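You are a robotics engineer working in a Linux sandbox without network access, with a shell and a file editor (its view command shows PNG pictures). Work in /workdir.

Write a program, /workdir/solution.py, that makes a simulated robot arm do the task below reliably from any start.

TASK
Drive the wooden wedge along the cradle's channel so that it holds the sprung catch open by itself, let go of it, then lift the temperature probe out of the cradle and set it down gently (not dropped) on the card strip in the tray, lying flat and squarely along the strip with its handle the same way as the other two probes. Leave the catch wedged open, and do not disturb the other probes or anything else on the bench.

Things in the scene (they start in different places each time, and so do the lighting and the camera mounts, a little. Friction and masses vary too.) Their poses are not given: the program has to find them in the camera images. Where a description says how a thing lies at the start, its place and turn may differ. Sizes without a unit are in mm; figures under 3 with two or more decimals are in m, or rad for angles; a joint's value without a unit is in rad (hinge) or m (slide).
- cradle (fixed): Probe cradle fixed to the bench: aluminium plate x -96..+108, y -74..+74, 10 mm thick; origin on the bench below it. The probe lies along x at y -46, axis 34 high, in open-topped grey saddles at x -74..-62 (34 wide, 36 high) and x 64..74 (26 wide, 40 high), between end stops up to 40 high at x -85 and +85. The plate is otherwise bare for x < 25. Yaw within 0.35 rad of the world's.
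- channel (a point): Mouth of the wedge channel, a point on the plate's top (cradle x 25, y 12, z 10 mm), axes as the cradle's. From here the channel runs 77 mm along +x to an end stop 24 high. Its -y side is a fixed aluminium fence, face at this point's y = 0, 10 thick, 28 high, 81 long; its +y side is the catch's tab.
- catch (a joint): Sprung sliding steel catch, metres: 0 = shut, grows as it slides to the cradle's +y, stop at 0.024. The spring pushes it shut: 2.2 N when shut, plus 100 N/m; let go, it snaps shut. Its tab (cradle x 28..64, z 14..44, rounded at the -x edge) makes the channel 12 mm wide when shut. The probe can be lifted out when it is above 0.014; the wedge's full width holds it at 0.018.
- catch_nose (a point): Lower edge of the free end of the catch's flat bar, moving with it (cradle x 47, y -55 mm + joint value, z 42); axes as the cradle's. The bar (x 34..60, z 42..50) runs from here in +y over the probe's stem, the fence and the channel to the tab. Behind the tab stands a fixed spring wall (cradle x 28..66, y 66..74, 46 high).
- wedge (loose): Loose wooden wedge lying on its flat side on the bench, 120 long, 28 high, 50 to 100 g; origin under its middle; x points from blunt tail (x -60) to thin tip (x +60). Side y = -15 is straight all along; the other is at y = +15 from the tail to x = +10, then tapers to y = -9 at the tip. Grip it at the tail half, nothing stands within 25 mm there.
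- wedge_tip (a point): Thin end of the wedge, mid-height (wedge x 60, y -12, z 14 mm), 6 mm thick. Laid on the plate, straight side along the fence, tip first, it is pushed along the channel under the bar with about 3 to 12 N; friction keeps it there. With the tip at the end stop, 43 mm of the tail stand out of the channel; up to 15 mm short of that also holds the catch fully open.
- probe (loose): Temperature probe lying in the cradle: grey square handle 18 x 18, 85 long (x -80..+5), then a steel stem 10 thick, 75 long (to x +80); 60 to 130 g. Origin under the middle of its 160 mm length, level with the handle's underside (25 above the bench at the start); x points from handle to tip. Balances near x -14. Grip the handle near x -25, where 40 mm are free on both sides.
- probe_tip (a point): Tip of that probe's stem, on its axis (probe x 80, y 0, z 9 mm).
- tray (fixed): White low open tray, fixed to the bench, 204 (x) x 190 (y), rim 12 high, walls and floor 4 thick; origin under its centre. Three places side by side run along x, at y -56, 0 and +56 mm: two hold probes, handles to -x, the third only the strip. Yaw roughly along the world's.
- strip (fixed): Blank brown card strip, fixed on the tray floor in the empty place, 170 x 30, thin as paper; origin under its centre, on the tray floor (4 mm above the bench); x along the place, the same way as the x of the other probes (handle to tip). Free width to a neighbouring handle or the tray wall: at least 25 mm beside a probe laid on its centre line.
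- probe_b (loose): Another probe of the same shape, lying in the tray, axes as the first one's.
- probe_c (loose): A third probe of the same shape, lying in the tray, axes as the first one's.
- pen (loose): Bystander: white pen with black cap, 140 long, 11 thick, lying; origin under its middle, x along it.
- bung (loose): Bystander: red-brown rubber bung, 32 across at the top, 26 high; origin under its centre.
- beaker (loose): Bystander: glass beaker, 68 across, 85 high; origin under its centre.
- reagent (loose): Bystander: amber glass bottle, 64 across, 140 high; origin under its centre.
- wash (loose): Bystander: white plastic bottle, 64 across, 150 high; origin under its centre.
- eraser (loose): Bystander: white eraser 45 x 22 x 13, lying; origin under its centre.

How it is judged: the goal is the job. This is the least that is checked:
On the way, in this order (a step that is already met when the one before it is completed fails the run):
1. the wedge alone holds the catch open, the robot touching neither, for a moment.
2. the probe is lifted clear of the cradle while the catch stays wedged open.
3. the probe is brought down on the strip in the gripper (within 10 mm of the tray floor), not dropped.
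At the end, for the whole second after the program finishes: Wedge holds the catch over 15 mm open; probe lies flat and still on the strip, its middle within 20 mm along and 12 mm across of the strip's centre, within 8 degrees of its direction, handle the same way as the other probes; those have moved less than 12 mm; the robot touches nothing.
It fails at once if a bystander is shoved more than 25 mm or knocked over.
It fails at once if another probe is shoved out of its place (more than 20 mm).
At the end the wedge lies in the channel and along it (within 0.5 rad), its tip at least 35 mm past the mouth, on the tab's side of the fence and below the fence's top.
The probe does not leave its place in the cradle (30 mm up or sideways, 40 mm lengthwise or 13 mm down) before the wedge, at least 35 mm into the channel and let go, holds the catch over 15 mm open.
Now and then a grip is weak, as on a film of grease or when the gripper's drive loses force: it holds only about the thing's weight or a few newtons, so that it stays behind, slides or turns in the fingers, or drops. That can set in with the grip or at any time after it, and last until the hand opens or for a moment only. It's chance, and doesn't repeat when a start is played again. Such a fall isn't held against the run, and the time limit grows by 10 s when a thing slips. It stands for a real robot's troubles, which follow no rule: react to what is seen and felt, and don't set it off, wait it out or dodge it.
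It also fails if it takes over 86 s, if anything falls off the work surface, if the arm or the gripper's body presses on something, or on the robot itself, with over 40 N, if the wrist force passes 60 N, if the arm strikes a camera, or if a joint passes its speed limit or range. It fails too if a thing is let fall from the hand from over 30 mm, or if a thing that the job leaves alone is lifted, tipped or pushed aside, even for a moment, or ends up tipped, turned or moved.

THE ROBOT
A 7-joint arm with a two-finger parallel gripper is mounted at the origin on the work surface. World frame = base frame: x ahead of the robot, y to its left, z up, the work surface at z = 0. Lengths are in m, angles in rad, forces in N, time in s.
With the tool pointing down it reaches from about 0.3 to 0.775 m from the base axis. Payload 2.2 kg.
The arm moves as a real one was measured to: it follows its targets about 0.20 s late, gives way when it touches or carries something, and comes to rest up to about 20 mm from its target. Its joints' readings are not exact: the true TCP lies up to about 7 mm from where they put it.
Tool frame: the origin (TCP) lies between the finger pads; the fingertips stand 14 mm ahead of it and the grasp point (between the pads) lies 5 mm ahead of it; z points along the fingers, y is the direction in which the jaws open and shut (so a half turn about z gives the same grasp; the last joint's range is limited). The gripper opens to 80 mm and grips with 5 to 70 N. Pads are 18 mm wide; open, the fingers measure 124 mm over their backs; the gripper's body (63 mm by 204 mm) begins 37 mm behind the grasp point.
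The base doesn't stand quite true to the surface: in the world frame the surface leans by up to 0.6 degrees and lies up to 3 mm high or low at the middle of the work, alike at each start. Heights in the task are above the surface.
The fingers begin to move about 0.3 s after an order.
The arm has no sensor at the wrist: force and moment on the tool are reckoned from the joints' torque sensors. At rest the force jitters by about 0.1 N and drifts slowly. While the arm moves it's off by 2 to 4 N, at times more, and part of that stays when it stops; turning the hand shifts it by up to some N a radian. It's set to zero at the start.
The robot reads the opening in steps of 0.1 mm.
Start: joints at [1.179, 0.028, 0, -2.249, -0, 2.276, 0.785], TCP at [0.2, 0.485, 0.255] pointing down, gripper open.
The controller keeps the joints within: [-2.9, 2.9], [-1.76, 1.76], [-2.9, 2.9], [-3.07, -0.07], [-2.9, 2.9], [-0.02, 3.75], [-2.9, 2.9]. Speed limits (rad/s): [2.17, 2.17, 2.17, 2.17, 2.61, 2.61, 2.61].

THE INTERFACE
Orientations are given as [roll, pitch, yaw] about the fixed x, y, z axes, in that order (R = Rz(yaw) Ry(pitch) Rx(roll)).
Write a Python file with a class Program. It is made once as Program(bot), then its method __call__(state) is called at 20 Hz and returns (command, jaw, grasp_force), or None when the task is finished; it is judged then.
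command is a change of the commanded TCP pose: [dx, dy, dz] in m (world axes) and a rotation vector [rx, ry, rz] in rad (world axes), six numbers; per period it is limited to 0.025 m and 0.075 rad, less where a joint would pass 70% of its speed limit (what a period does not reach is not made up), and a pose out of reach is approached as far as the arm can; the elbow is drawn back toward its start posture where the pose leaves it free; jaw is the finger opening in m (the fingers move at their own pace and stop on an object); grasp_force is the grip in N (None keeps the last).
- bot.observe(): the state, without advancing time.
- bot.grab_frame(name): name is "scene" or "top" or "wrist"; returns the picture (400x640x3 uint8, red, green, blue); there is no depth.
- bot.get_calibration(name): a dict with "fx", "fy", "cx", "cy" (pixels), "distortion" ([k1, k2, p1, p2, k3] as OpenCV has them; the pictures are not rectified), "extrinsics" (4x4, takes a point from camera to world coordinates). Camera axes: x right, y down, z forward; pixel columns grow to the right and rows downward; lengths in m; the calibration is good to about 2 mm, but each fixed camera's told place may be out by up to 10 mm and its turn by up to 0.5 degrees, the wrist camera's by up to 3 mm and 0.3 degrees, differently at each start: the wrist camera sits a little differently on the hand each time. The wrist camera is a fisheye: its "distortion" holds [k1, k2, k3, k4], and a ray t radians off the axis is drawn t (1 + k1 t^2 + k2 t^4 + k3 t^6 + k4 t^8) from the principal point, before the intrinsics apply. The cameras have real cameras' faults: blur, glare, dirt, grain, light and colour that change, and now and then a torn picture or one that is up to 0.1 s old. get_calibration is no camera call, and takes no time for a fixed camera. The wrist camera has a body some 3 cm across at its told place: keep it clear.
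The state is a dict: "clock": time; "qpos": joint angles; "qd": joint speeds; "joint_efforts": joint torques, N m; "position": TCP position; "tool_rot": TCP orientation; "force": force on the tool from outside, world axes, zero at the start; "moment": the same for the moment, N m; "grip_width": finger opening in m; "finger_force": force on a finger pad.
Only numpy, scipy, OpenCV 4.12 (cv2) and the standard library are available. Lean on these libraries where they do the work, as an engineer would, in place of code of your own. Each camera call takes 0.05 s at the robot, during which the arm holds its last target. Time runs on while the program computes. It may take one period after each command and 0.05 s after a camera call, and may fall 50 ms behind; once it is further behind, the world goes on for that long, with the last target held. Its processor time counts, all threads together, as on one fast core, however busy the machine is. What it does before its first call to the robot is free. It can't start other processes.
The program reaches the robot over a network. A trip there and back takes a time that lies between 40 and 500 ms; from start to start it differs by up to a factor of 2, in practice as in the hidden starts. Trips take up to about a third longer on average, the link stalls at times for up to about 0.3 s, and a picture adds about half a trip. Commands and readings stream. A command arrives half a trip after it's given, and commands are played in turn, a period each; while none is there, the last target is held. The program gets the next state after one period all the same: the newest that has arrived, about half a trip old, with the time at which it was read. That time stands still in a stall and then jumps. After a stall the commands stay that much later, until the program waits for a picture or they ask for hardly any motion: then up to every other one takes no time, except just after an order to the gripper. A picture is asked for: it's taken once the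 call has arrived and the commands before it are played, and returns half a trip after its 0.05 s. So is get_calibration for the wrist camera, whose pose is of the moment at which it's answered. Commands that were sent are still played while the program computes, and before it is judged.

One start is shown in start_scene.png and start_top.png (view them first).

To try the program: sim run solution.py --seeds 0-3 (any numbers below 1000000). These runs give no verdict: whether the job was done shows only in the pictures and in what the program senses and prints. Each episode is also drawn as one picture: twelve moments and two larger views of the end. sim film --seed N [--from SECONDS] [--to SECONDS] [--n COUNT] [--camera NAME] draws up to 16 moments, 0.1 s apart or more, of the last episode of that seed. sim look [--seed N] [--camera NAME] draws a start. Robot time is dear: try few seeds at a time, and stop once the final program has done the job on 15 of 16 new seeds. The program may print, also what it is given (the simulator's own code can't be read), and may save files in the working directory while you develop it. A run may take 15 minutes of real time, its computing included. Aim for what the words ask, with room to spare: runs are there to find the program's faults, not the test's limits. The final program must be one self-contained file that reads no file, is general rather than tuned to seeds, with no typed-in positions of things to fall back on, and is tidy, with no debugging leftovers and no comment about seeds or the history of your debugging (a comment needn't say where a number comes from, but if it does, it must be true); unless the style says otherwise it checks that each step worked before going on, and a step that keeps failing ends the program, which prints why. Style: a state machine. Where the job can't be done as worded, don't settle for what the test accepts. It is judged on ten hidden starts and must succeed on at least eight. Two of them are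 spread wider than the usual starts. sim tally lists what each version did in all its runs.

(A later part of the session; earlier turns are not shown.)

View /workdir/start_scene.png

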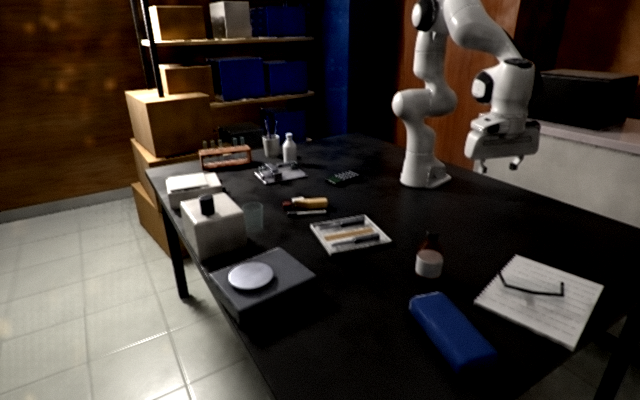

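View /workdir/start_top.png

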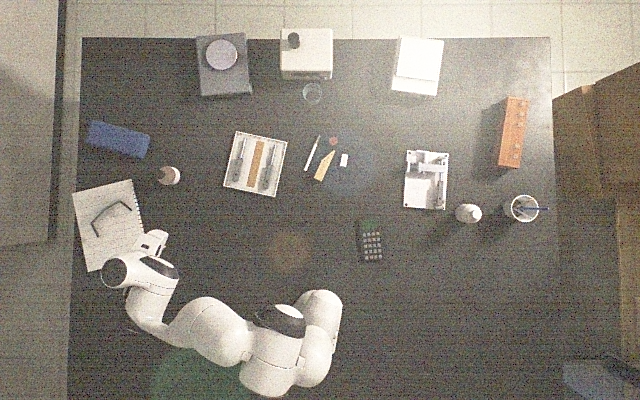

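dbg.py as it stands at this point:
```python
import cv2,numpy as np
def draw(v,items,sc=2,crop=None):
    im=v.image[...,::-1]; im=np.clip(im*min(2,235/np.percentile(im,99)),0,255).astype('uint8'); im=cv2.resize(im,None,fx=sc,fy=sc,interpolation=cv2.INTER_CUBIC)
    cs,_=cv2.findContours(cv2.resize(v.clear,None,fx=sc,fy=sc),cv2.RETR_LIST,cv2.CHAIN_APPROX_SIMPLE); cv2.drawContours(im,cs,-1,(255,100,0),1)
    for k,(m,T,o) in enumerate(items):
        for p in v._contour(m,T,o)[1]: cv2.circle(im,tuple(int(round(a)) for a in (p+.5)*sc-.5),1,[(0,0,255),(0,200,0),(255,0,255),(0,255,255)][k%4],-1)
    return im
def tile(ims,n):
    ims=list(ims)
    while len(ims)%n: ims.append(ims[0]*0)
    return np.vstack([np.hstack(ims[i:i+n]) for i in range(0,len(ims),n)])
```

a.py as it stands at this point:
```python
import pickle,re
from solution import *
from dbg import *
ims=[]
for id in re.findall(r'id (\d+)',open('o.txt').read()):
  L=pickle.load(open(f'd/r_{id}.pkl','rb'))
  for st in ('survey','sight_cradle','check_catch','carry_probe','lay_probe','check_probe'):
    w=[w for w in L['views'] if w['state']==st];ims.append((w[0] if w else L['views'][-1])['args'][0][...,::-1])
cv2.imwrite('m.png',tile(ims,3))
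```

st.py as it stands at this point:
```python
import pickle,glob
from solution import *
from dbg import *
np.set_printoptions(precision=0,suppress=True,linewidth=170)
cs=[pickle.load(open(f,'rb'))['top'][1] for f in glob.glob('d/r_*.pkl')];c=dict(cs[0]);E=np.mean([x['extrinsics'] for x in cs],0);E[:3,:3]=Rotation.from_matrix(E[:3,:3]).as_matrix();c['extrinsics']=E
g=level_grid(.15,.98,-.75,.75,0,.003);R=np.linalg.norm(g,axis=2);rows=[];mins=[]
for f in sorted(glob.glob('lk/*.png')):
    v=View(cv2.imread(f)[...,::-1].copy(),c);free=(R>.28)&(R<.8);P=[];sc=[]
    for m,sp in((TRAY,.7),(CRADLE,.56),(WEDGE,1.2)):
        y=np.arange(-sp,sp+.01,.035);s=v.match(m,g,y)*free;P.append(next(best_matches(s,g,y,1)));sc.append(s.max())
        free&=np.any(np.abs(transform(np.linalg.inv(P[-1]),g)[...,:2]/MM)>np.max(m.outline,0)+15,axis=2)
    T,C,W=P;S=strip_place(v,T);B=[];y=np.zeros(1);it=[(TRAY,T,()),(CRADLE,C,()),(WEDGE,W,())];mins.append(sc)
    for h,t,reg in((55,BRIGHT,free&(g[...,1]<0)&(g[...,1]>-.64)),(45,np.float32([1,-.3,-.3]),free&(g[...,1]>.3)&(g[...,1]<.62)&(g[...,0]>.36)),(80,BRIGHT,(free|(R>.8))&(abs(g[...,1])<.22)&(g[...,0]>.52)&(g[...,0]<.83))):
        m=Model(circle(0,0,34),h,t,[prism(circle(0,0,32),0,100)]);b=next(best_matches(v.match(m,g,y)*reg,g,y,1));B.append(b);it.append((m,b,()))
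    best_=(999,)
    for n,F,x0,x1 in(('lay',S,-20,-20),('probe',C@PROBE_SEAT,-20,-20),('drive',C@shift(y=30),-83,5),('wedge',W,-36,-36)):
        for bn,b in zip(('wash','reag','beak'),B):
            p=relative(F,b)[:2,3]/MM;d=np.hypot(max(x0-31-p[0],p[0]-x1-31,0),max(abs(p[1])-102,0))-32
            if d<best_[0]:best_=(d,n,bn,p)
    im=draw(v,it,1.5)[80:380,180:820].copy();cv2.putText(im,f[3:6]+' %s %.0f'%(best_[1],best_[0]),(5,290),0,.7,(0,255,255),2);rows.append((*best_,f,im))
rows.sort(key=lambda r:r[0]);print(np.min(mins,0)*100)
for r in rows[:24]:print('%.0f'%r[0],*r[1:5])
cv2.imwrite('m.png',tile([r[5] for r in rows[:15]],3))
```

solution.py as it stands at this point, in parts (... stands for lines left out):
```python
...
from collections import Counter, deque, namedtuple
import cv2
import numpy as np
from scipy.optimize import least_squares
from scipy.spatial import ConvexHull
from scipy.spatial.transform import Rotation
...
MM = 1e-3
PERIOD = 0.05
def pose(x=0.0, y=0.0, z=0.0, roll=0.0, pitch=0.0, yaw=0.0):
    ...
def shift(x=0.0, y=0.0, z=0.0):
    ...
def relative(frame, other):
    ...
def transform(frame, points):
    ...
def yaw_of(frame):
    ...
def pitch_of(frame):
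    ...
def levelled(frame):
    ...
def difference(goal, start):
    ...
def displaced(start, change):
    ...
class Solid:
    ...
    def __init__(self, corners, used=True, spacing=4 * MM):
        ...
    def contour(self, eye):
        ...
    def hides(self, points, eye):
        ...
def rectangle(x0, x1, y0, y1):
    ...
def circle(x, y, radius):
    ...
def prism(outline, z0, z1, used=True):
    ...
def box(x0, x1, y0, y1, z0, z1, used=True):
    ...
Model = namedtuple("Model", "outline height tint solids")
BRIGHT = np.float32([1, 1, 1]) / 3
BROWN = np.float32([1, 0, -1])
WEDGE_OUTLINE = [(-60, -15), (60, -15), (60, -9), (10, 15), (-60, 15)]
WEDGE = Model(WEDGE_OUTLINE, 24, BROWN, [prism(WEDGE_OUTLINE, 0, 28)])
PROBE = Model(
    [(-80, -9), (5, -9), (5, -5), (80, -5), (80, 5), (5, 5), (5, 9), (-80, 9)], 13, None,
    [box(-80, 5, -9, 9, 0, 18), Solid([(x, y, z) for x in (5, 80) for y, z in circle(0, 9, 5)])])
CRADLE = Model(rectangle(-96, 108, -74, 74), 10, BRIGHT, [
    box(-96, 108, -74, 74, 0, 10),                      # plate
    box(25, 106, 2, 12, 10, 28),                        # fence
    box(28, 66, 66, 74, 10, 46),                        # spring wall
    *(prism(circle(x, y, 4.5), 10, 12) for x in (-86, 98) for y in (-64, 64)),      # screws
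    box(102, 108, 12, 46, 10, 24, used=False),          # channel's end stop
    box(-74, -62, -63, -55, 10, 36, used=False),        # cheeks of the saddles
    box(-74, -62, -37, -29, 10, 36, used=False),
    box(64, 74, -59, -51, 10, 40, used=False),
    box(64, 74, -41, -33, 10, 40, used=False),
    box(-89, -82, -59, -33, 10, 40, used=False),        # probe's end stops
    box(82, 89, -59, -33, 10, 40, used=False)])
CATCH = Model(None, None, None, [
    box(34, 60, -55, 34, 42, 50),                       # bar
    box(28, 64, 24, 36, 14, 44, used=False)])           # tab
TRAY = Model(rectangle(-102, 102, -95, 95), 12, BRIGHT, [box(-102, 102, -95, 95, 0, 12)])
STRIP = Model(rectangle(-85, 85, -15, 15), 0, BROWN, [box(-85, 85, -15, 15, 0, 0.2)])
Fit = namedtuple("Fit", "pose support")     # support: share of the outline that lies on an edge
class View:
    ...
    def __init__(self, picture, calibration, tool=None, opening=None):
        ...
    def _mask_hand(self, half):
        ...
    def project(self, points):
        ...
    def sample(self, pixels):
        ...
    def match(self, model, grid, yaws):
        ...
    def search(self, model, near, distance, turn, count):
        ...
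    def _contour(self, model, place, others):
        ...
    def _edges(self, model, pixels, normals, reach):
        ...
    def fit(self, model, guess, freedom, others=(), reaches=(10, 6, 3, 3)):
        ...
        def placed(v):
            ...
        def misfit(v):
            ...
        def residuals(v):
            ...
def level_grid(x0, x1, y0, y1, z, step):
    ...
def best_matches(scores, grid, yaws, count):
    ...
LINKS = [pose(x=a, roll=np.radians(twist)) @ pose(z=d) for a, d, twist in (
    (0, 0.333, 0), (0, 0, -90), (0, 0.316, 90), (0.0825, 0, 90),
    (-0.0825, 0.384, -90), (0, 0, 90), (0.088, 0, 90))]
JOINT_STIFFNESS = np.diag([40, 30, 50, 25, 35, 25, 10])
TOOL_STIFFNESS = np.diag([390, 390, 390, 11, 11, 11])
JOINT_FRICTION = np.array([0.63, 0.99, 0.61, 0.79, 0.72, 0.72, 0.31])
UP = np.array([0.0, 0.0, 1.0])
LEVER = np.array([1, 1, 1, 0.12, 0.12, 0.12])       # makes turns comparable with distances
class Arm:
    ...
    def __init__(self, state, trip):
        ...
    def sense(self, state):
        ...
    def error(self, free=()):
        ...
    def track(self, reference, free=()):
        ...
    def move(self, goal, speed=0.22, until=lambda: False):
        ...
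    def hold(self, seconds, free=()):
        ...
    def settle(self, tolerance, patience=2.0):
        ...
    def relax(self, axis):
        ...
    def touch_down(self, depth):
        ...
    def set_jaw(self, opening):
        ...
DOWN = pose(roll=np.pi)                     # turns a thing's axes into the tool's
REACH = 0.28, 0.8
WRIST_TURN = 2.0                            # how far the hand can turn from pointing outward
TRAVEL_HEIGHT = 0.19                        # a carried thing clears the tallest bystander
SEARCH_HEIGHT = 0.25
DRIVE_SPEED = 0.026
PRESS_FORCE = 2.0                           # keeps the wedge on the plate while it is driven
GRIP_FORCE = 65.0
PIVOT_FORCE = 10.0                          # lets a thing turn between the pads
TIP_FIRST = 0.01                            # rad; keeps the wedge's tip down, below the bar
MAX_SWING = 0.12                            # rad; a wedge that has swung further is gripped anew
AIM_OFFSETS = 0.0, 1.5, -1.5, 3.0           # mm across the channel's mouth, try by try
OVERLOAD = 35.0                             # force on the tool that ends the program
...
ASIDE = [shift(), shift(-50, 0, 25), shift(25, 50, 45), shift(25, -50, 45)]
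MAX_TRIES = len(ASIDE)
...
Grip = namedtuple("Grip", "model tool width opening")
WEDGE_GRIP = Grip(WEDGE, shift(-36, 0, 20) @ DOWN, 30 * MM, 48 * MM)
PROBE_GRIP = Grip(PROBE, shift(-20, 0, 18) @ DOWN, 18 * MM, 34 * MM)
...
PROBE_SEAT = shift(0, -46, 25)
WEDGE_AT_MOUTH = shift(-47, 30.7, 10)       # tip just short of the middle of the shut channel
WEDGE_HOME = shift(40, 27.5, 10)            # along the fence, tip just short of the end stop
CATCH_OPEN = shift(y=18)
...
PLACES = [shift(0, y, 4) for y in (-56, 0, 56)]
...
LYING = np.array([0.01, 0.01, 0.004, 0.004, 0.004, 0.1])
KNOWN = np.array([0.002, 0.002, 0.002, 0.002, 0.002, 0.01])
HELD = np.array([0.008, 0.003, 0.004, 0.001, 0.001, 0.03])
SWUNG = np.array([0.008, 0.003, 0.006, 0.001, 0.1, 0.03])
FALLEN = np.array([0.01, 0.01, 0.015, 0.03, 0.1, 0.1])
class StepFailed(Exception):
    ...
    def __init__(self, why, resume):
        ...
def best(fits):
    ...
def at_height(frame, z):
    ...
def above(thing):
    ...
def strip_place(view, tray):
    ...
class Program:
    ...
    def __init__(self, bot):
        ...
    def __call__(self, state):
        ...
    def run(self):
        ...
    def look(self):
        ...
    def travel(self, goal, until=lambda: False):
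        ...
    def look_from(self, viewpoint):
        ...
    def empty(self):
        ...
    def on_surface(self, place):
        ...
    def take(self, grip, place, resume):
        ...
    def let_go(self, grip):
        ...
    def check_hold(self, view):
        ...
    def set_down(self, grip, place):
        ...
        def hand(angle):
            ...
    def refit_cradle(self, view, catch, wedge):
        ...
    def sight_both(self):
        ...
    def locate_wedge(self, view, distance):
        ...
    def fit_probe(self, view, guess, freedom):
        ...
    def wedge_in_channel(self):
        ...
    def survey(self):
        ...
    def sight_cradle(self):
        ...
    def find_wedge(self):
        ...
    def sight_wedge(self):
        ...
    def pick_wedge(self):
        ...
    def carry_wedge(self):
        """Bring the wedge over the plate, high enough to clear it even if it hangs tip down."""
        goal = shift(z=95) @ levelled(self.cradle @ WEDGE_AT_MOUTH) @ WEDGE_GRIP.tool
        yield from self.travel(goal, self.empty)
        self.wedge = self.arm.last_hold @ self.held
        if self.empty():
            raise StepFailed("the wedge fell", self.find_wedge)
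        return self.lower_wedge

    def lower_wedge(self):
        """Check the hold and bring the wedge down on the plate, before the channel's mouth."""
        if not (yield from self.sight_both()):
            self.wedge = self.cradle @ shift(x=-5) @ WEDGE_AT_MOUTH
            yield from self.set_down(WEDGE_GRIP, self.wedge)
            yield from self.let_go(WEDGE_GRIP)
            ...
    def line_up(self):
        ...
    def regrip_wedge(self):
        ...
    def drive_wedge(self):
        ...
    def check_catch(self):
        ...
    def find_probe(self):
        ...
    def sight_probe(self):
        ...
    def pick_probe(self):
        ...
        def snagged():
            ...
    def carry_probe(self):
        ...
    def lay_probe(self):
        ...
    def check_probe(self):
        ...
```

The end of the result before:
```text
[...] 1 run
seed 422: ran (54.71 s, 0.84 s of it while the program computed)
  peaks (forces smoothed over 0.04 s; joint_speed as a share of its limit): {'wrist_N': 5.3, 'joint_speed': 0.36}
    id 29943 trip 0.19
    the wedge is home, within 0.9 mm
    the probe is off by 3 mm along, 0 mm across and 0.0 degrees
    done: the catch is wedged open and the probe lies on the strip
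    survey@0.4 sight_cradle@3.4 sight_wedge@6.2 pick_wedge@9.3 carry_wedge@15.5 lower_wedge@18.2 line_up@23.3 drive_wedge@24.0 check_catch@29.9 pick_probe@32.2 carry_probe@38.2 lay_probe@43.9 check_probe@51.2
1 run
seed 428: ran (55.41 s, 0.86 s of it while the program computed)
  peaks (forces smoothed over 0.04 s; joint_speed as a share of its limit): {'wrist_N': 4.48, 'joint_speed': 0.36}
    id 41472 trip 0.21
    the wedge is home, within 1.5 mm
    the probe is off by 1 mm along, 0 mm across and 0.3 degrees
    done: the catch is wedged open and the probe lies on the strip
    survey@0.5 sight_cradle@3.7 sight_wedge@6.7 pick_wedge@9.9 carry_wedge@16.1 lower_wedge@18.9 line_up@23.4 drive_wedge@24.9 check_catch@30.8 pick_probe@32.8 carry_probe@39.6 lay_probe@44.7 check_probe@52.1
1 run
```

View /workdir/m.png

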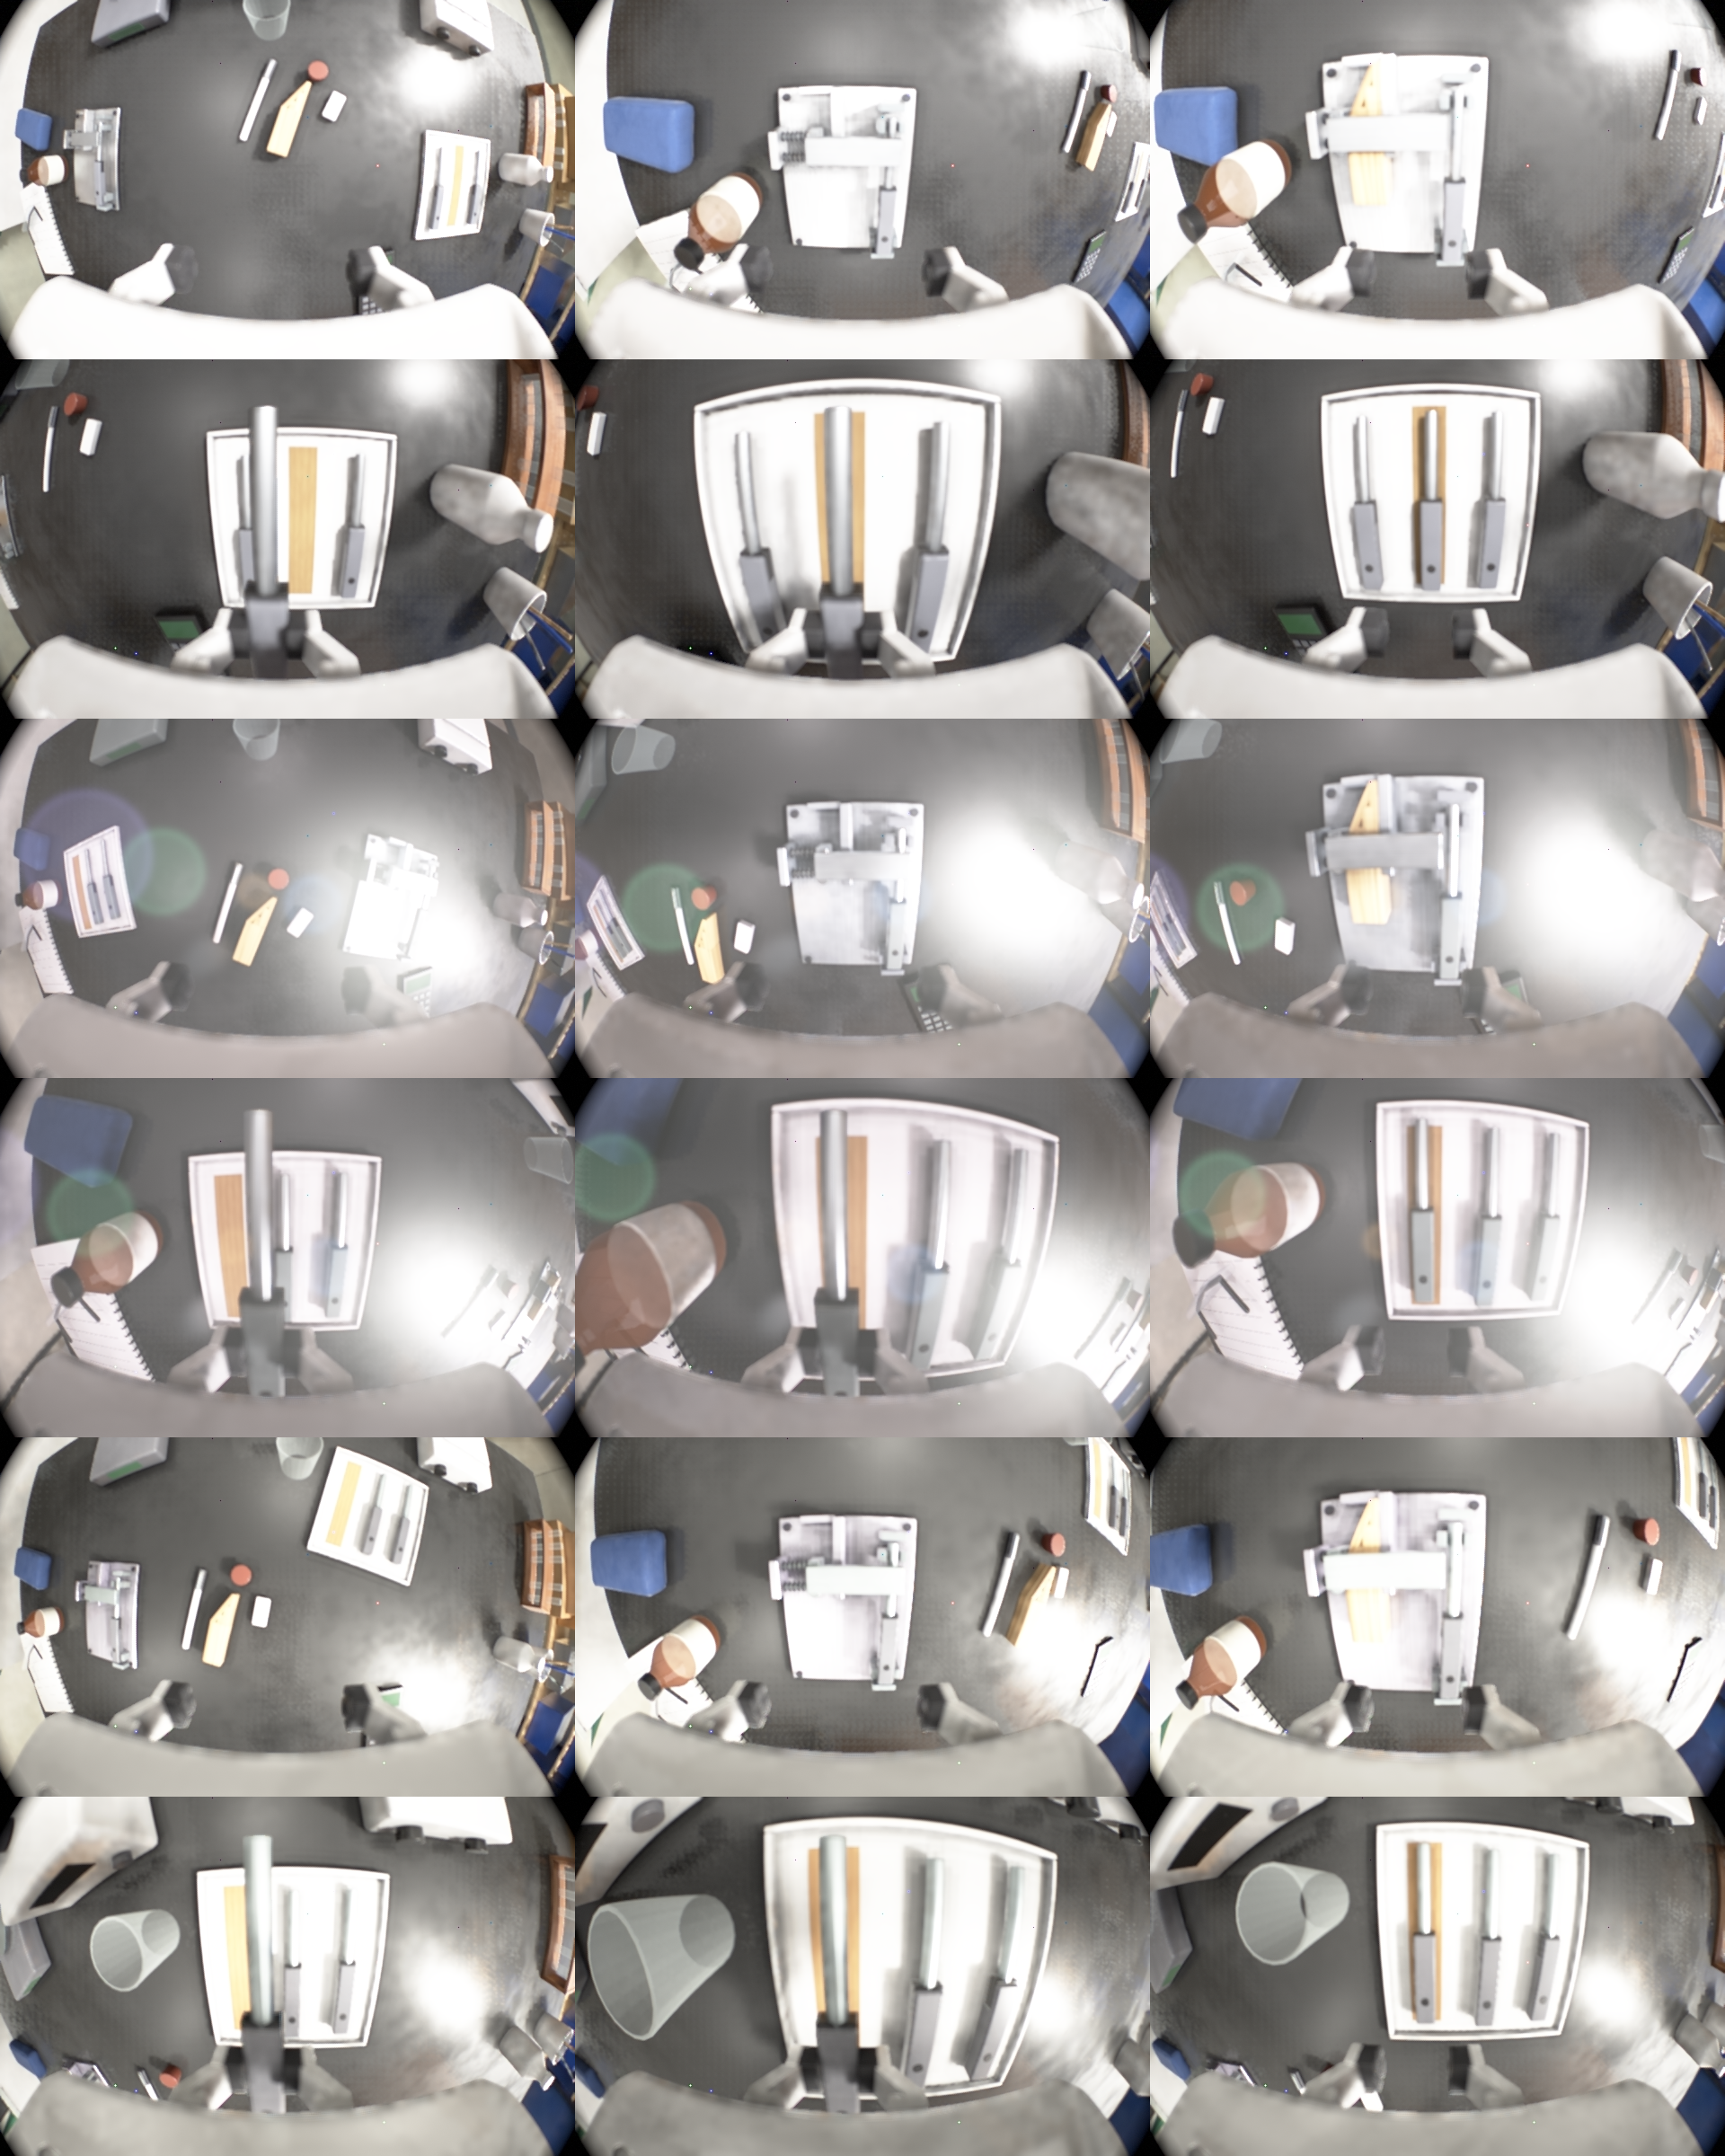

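```bash
cd /workdir; cat > diffs.py <<'E'
import sys,subprocess,re,cv2,numpy as np
from dbg import tile
o=[]
for s in sys.argv[1:]:
    f=re.search(r'/work\S+',subprocess.run(f'sim film --seed {s} --from 0.5 --to 99 --n 2 --camera scene',shell=True,capture_output=True,text=True).stdout)[0]
    a=cv2.imread(f);w=600;d=np.clip(cv2.absdiff(a[:,:w],a[:,w:]).astype(int)*5+a[:,w:]*[.35,0,0],0,255).astype('uint8')[120:370,110:530];d=cv2.resize(d,None,fx=1.5,fy=1.5);cv2.putText(d,s,(5,20),0,.7,(0,255,255),2);o.append(d)
cv2.imwrite('m2.png',tile(o,3))
E
python3 diffs.py 420 422 428 309; cat > a.py <<'E'
import pickle,re
from solution import *
from dbg import *
np.set_printoptions(precision=1,suppress=True,linewidth=170)
def turned(*pr): return Solid([(x,y,z) for r,z in pr for x,y in [(r*np.cos(a),r*np.sin(a)) for a in np.arange(24)*np.pi/12]])
RE=Model(0,0,None,[turned((32,0),(32,90),(16,120)),turned((17,122),(17,140))]);BK=Model(0,0,None,[turned((32,0),(34,85))]);WA=Model(0,0,None,[turned((32,0),(32,105),(14,135)),turned((15,137),(15,150))])
ims=[]
for id,m,fx,g,sts in(('39322',RE,'CRADLE',(-28,145),('sight_cradle','lower_wedge','check_catch')),('29943',RE,'TRAY',(20,175),('carry_probe','lay_probe','check_probe')),('41472',BK,'TRAY',(45,160),('carry_probe','lay_probe','check_probe')),('39322',WA,'TRAY',(30,-190),('carry_probe','lay_probe','check_probe'))):
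  L=pickle.load(open(f'd/r_{id}.pkl','rb'))
  for w in L['views']:
    for f in w['fits']:
        if f[0]==fx:C=f[1]
    if w['state'] in sts:
        v=View(*w['args']);F=best(v.fit(m,C@shift(g[0]+a,g[1]+b),np.array([.01,.01,.001,.001,.001,.001])) for a in(-12,0,12) for b in(-12,0,12));print(id,w['state'],relative(C,F.pose)[:3,3]*1e3,'%.2f'%F.support);ims.append(draw(v,[(m,F.pose,())],1))
cv2.imwrite('m.png',tile(ims,3))
E
python3 a.py
```

View /workdir/m.png

View /workdir/m2.png

```text
39322 sight_cradle [-20.4 148.4  -0.2] 0.55
39322 lower_wedge [-23.4 135.9   0.2] 0.47
39322 check_catch [-13.7 130.7  -0.1] 0.24
29943 carry_probe [ 22.3 160.7   0.1] 0.49
29943 lay_probe [ 16.4 172.7   0.8] 0.51
29943 check_probe [ 27.4 170.8  -0.2] 0.43
41472 carry_probe [ 38.5 153.   -0.5] 0.73
41472 lay_probe [ 35.7 159.3  -0.3] 0.38
41472 check_probe [ 39.5 151.2  -0.6] 0.49
39322 carry_probe [  47.7 -184.1   -0.5] 0.70
39322 lay_probe [  46.7 -179.8   -0.2] 0.87
39322 check_probe [  46.8 -182.9   -0.2] 0.61
```

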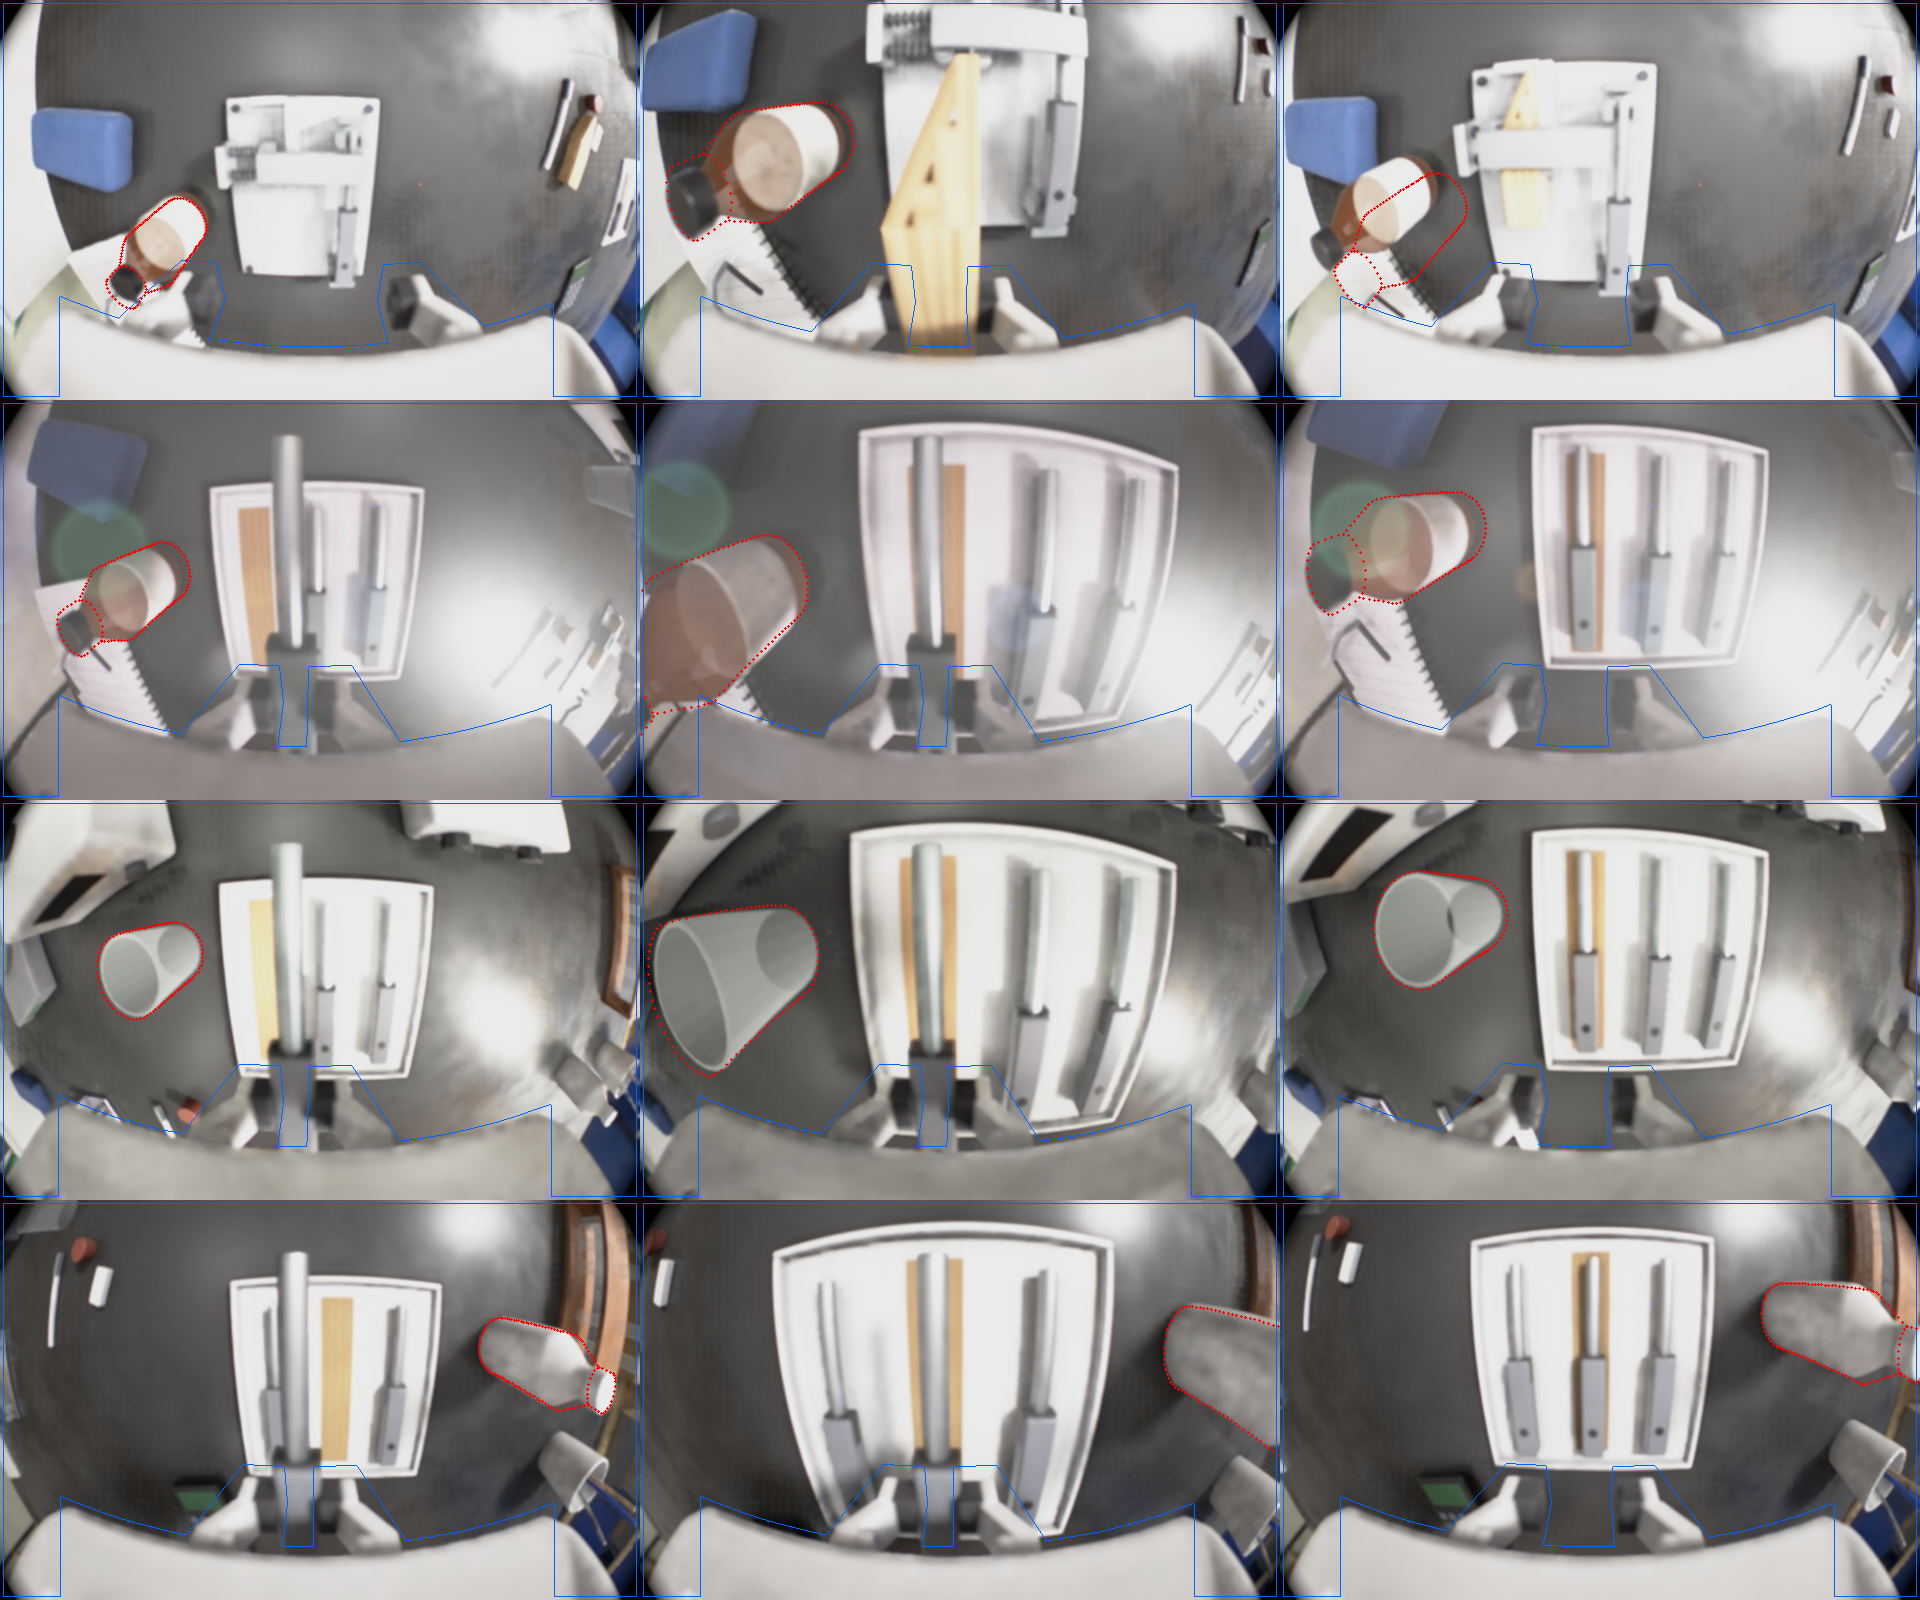

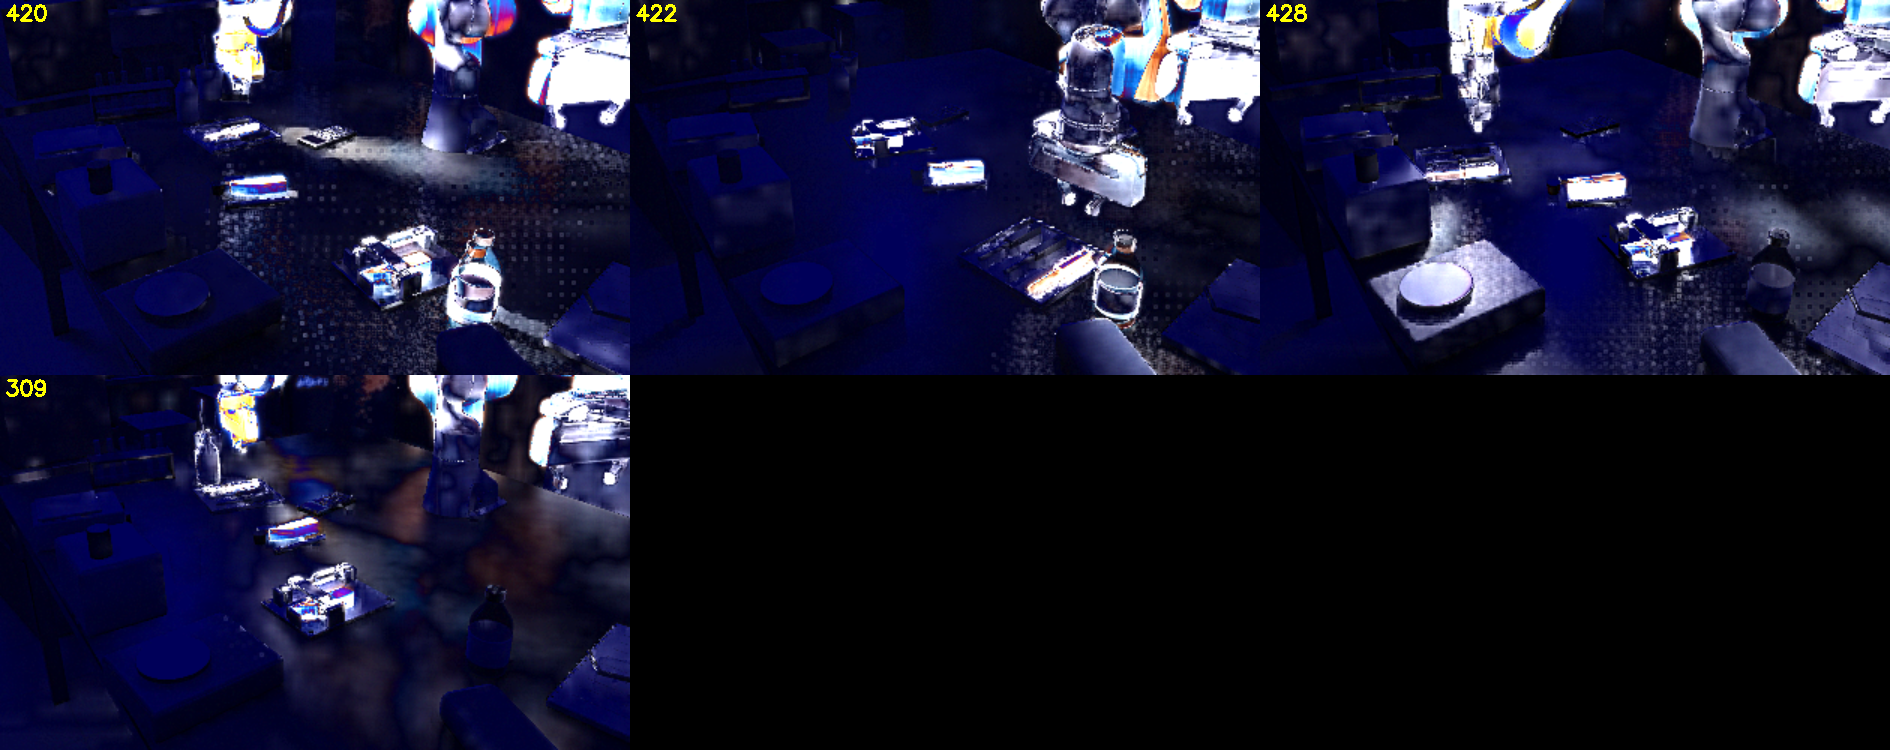

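```bash
cd /workdir; cat > st2.py <<'E'
exec(open('st.py').read().split("for f in sorted(glob.glob('lk")[0])
AMBER=np.float32([1,-.3,-.3])
TALL=[Model(circle(0,0,34),55,BRIGHT,None),Model(circle(0,0,34),48,AMBER,None)]
def ring(r): return [(r*np.cos(a),r*np.sin(a)) for a in np.arange(24)*np.pi/12]
def stadium(v,at):
    lean=(at-v.camera[:2,3])/v.camera[2,3];return [(x+lean[0]*35*np.sign(np.dot((x,y),lean)),y+lean[1]*35*np.sign(np.dot((x,y),lean))) for x,y in ring(33)]
out=[];ims=[]
for f in sorted(glob.glob('lk/*.png')):
    v=View(cv2.imread(f)[...,::-1].copy(),c);free=(R>.28)&(R<.8);P=[];vac=np.ones_like(free)
    for m,sp in((TRAY,.7),(CRADLE,.56),(WEDGE,1.2)):
        y=np.arange(-sp,sp+.01,.07);s=v.match(m,g,y)*free*vac*(abs(g[...,1])<.5);P.append(next(best_matches(s,g,y,1)))
        vac&=np.any(np.abs(transform(np.linalg.inv(P[-1]),g)[...,:2]/MM)>np.max(m.outline,0)+30,axis=2)
    found=[]
    for F in P:
      for side in(-1,1):
        x,y_,_=transform(F,(-.02,side*.16,0));G=level_grid(x-.19,x+.19,y_-.14,y_+.14,0,.003);ok=np.zeros(G.shape[:2],bool);ok[16:-16,16:-16]=1
        for Q,m in zip(P,(TRAY,CRADLE,WEDGE)): ok&=np.any(np.abs(transform(np.linalg.inv(Q),G)[...,:2]/MM)>np.max(m.outline,0)+35,axis=2)
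        o=stadium(v,np.array([x,y_]));S=np.array([v.match(Model(o,45,t,None),G,np.zeros(1))[0]*ok for t in(BRIGHT,np.float32([2,-.75,-.75]))]);k,i,j=np.unravel_index(S.argmax(),S.shape)
        p=v.project(G[i,j]+(0,0,.045));im=cv2.resize(cv2.getRectSubPix(cv2.imread(f),(40,40),tuple(p)),None,fx=3,fy=3);cv2.polylines(im,[np.int32((v.project(G[i,j]+np.c_[np.array(o)*MM,[.045]*24])-p)*3+60)],1,(0,0,255));cv2.putText(im,'%.2f %d'%(S.max(),k),(2,12),0,.45,(0,255,255));out.append((S.max(),im))
out.sort(key=lambda r:-r[0]);print(np.histogram([o[0] for o in out],np.arange(0,.9,.05))[0])
cv2.imwrite('m.png',tile([o[1] for o in out[:60:3]+out[60:280]],16))
E
python3 st2.py
```

View /workdir/m.png

```text
[  0   6  19  82 117  75  40  24  27  12   7   4  13   8  21  35  17]
```

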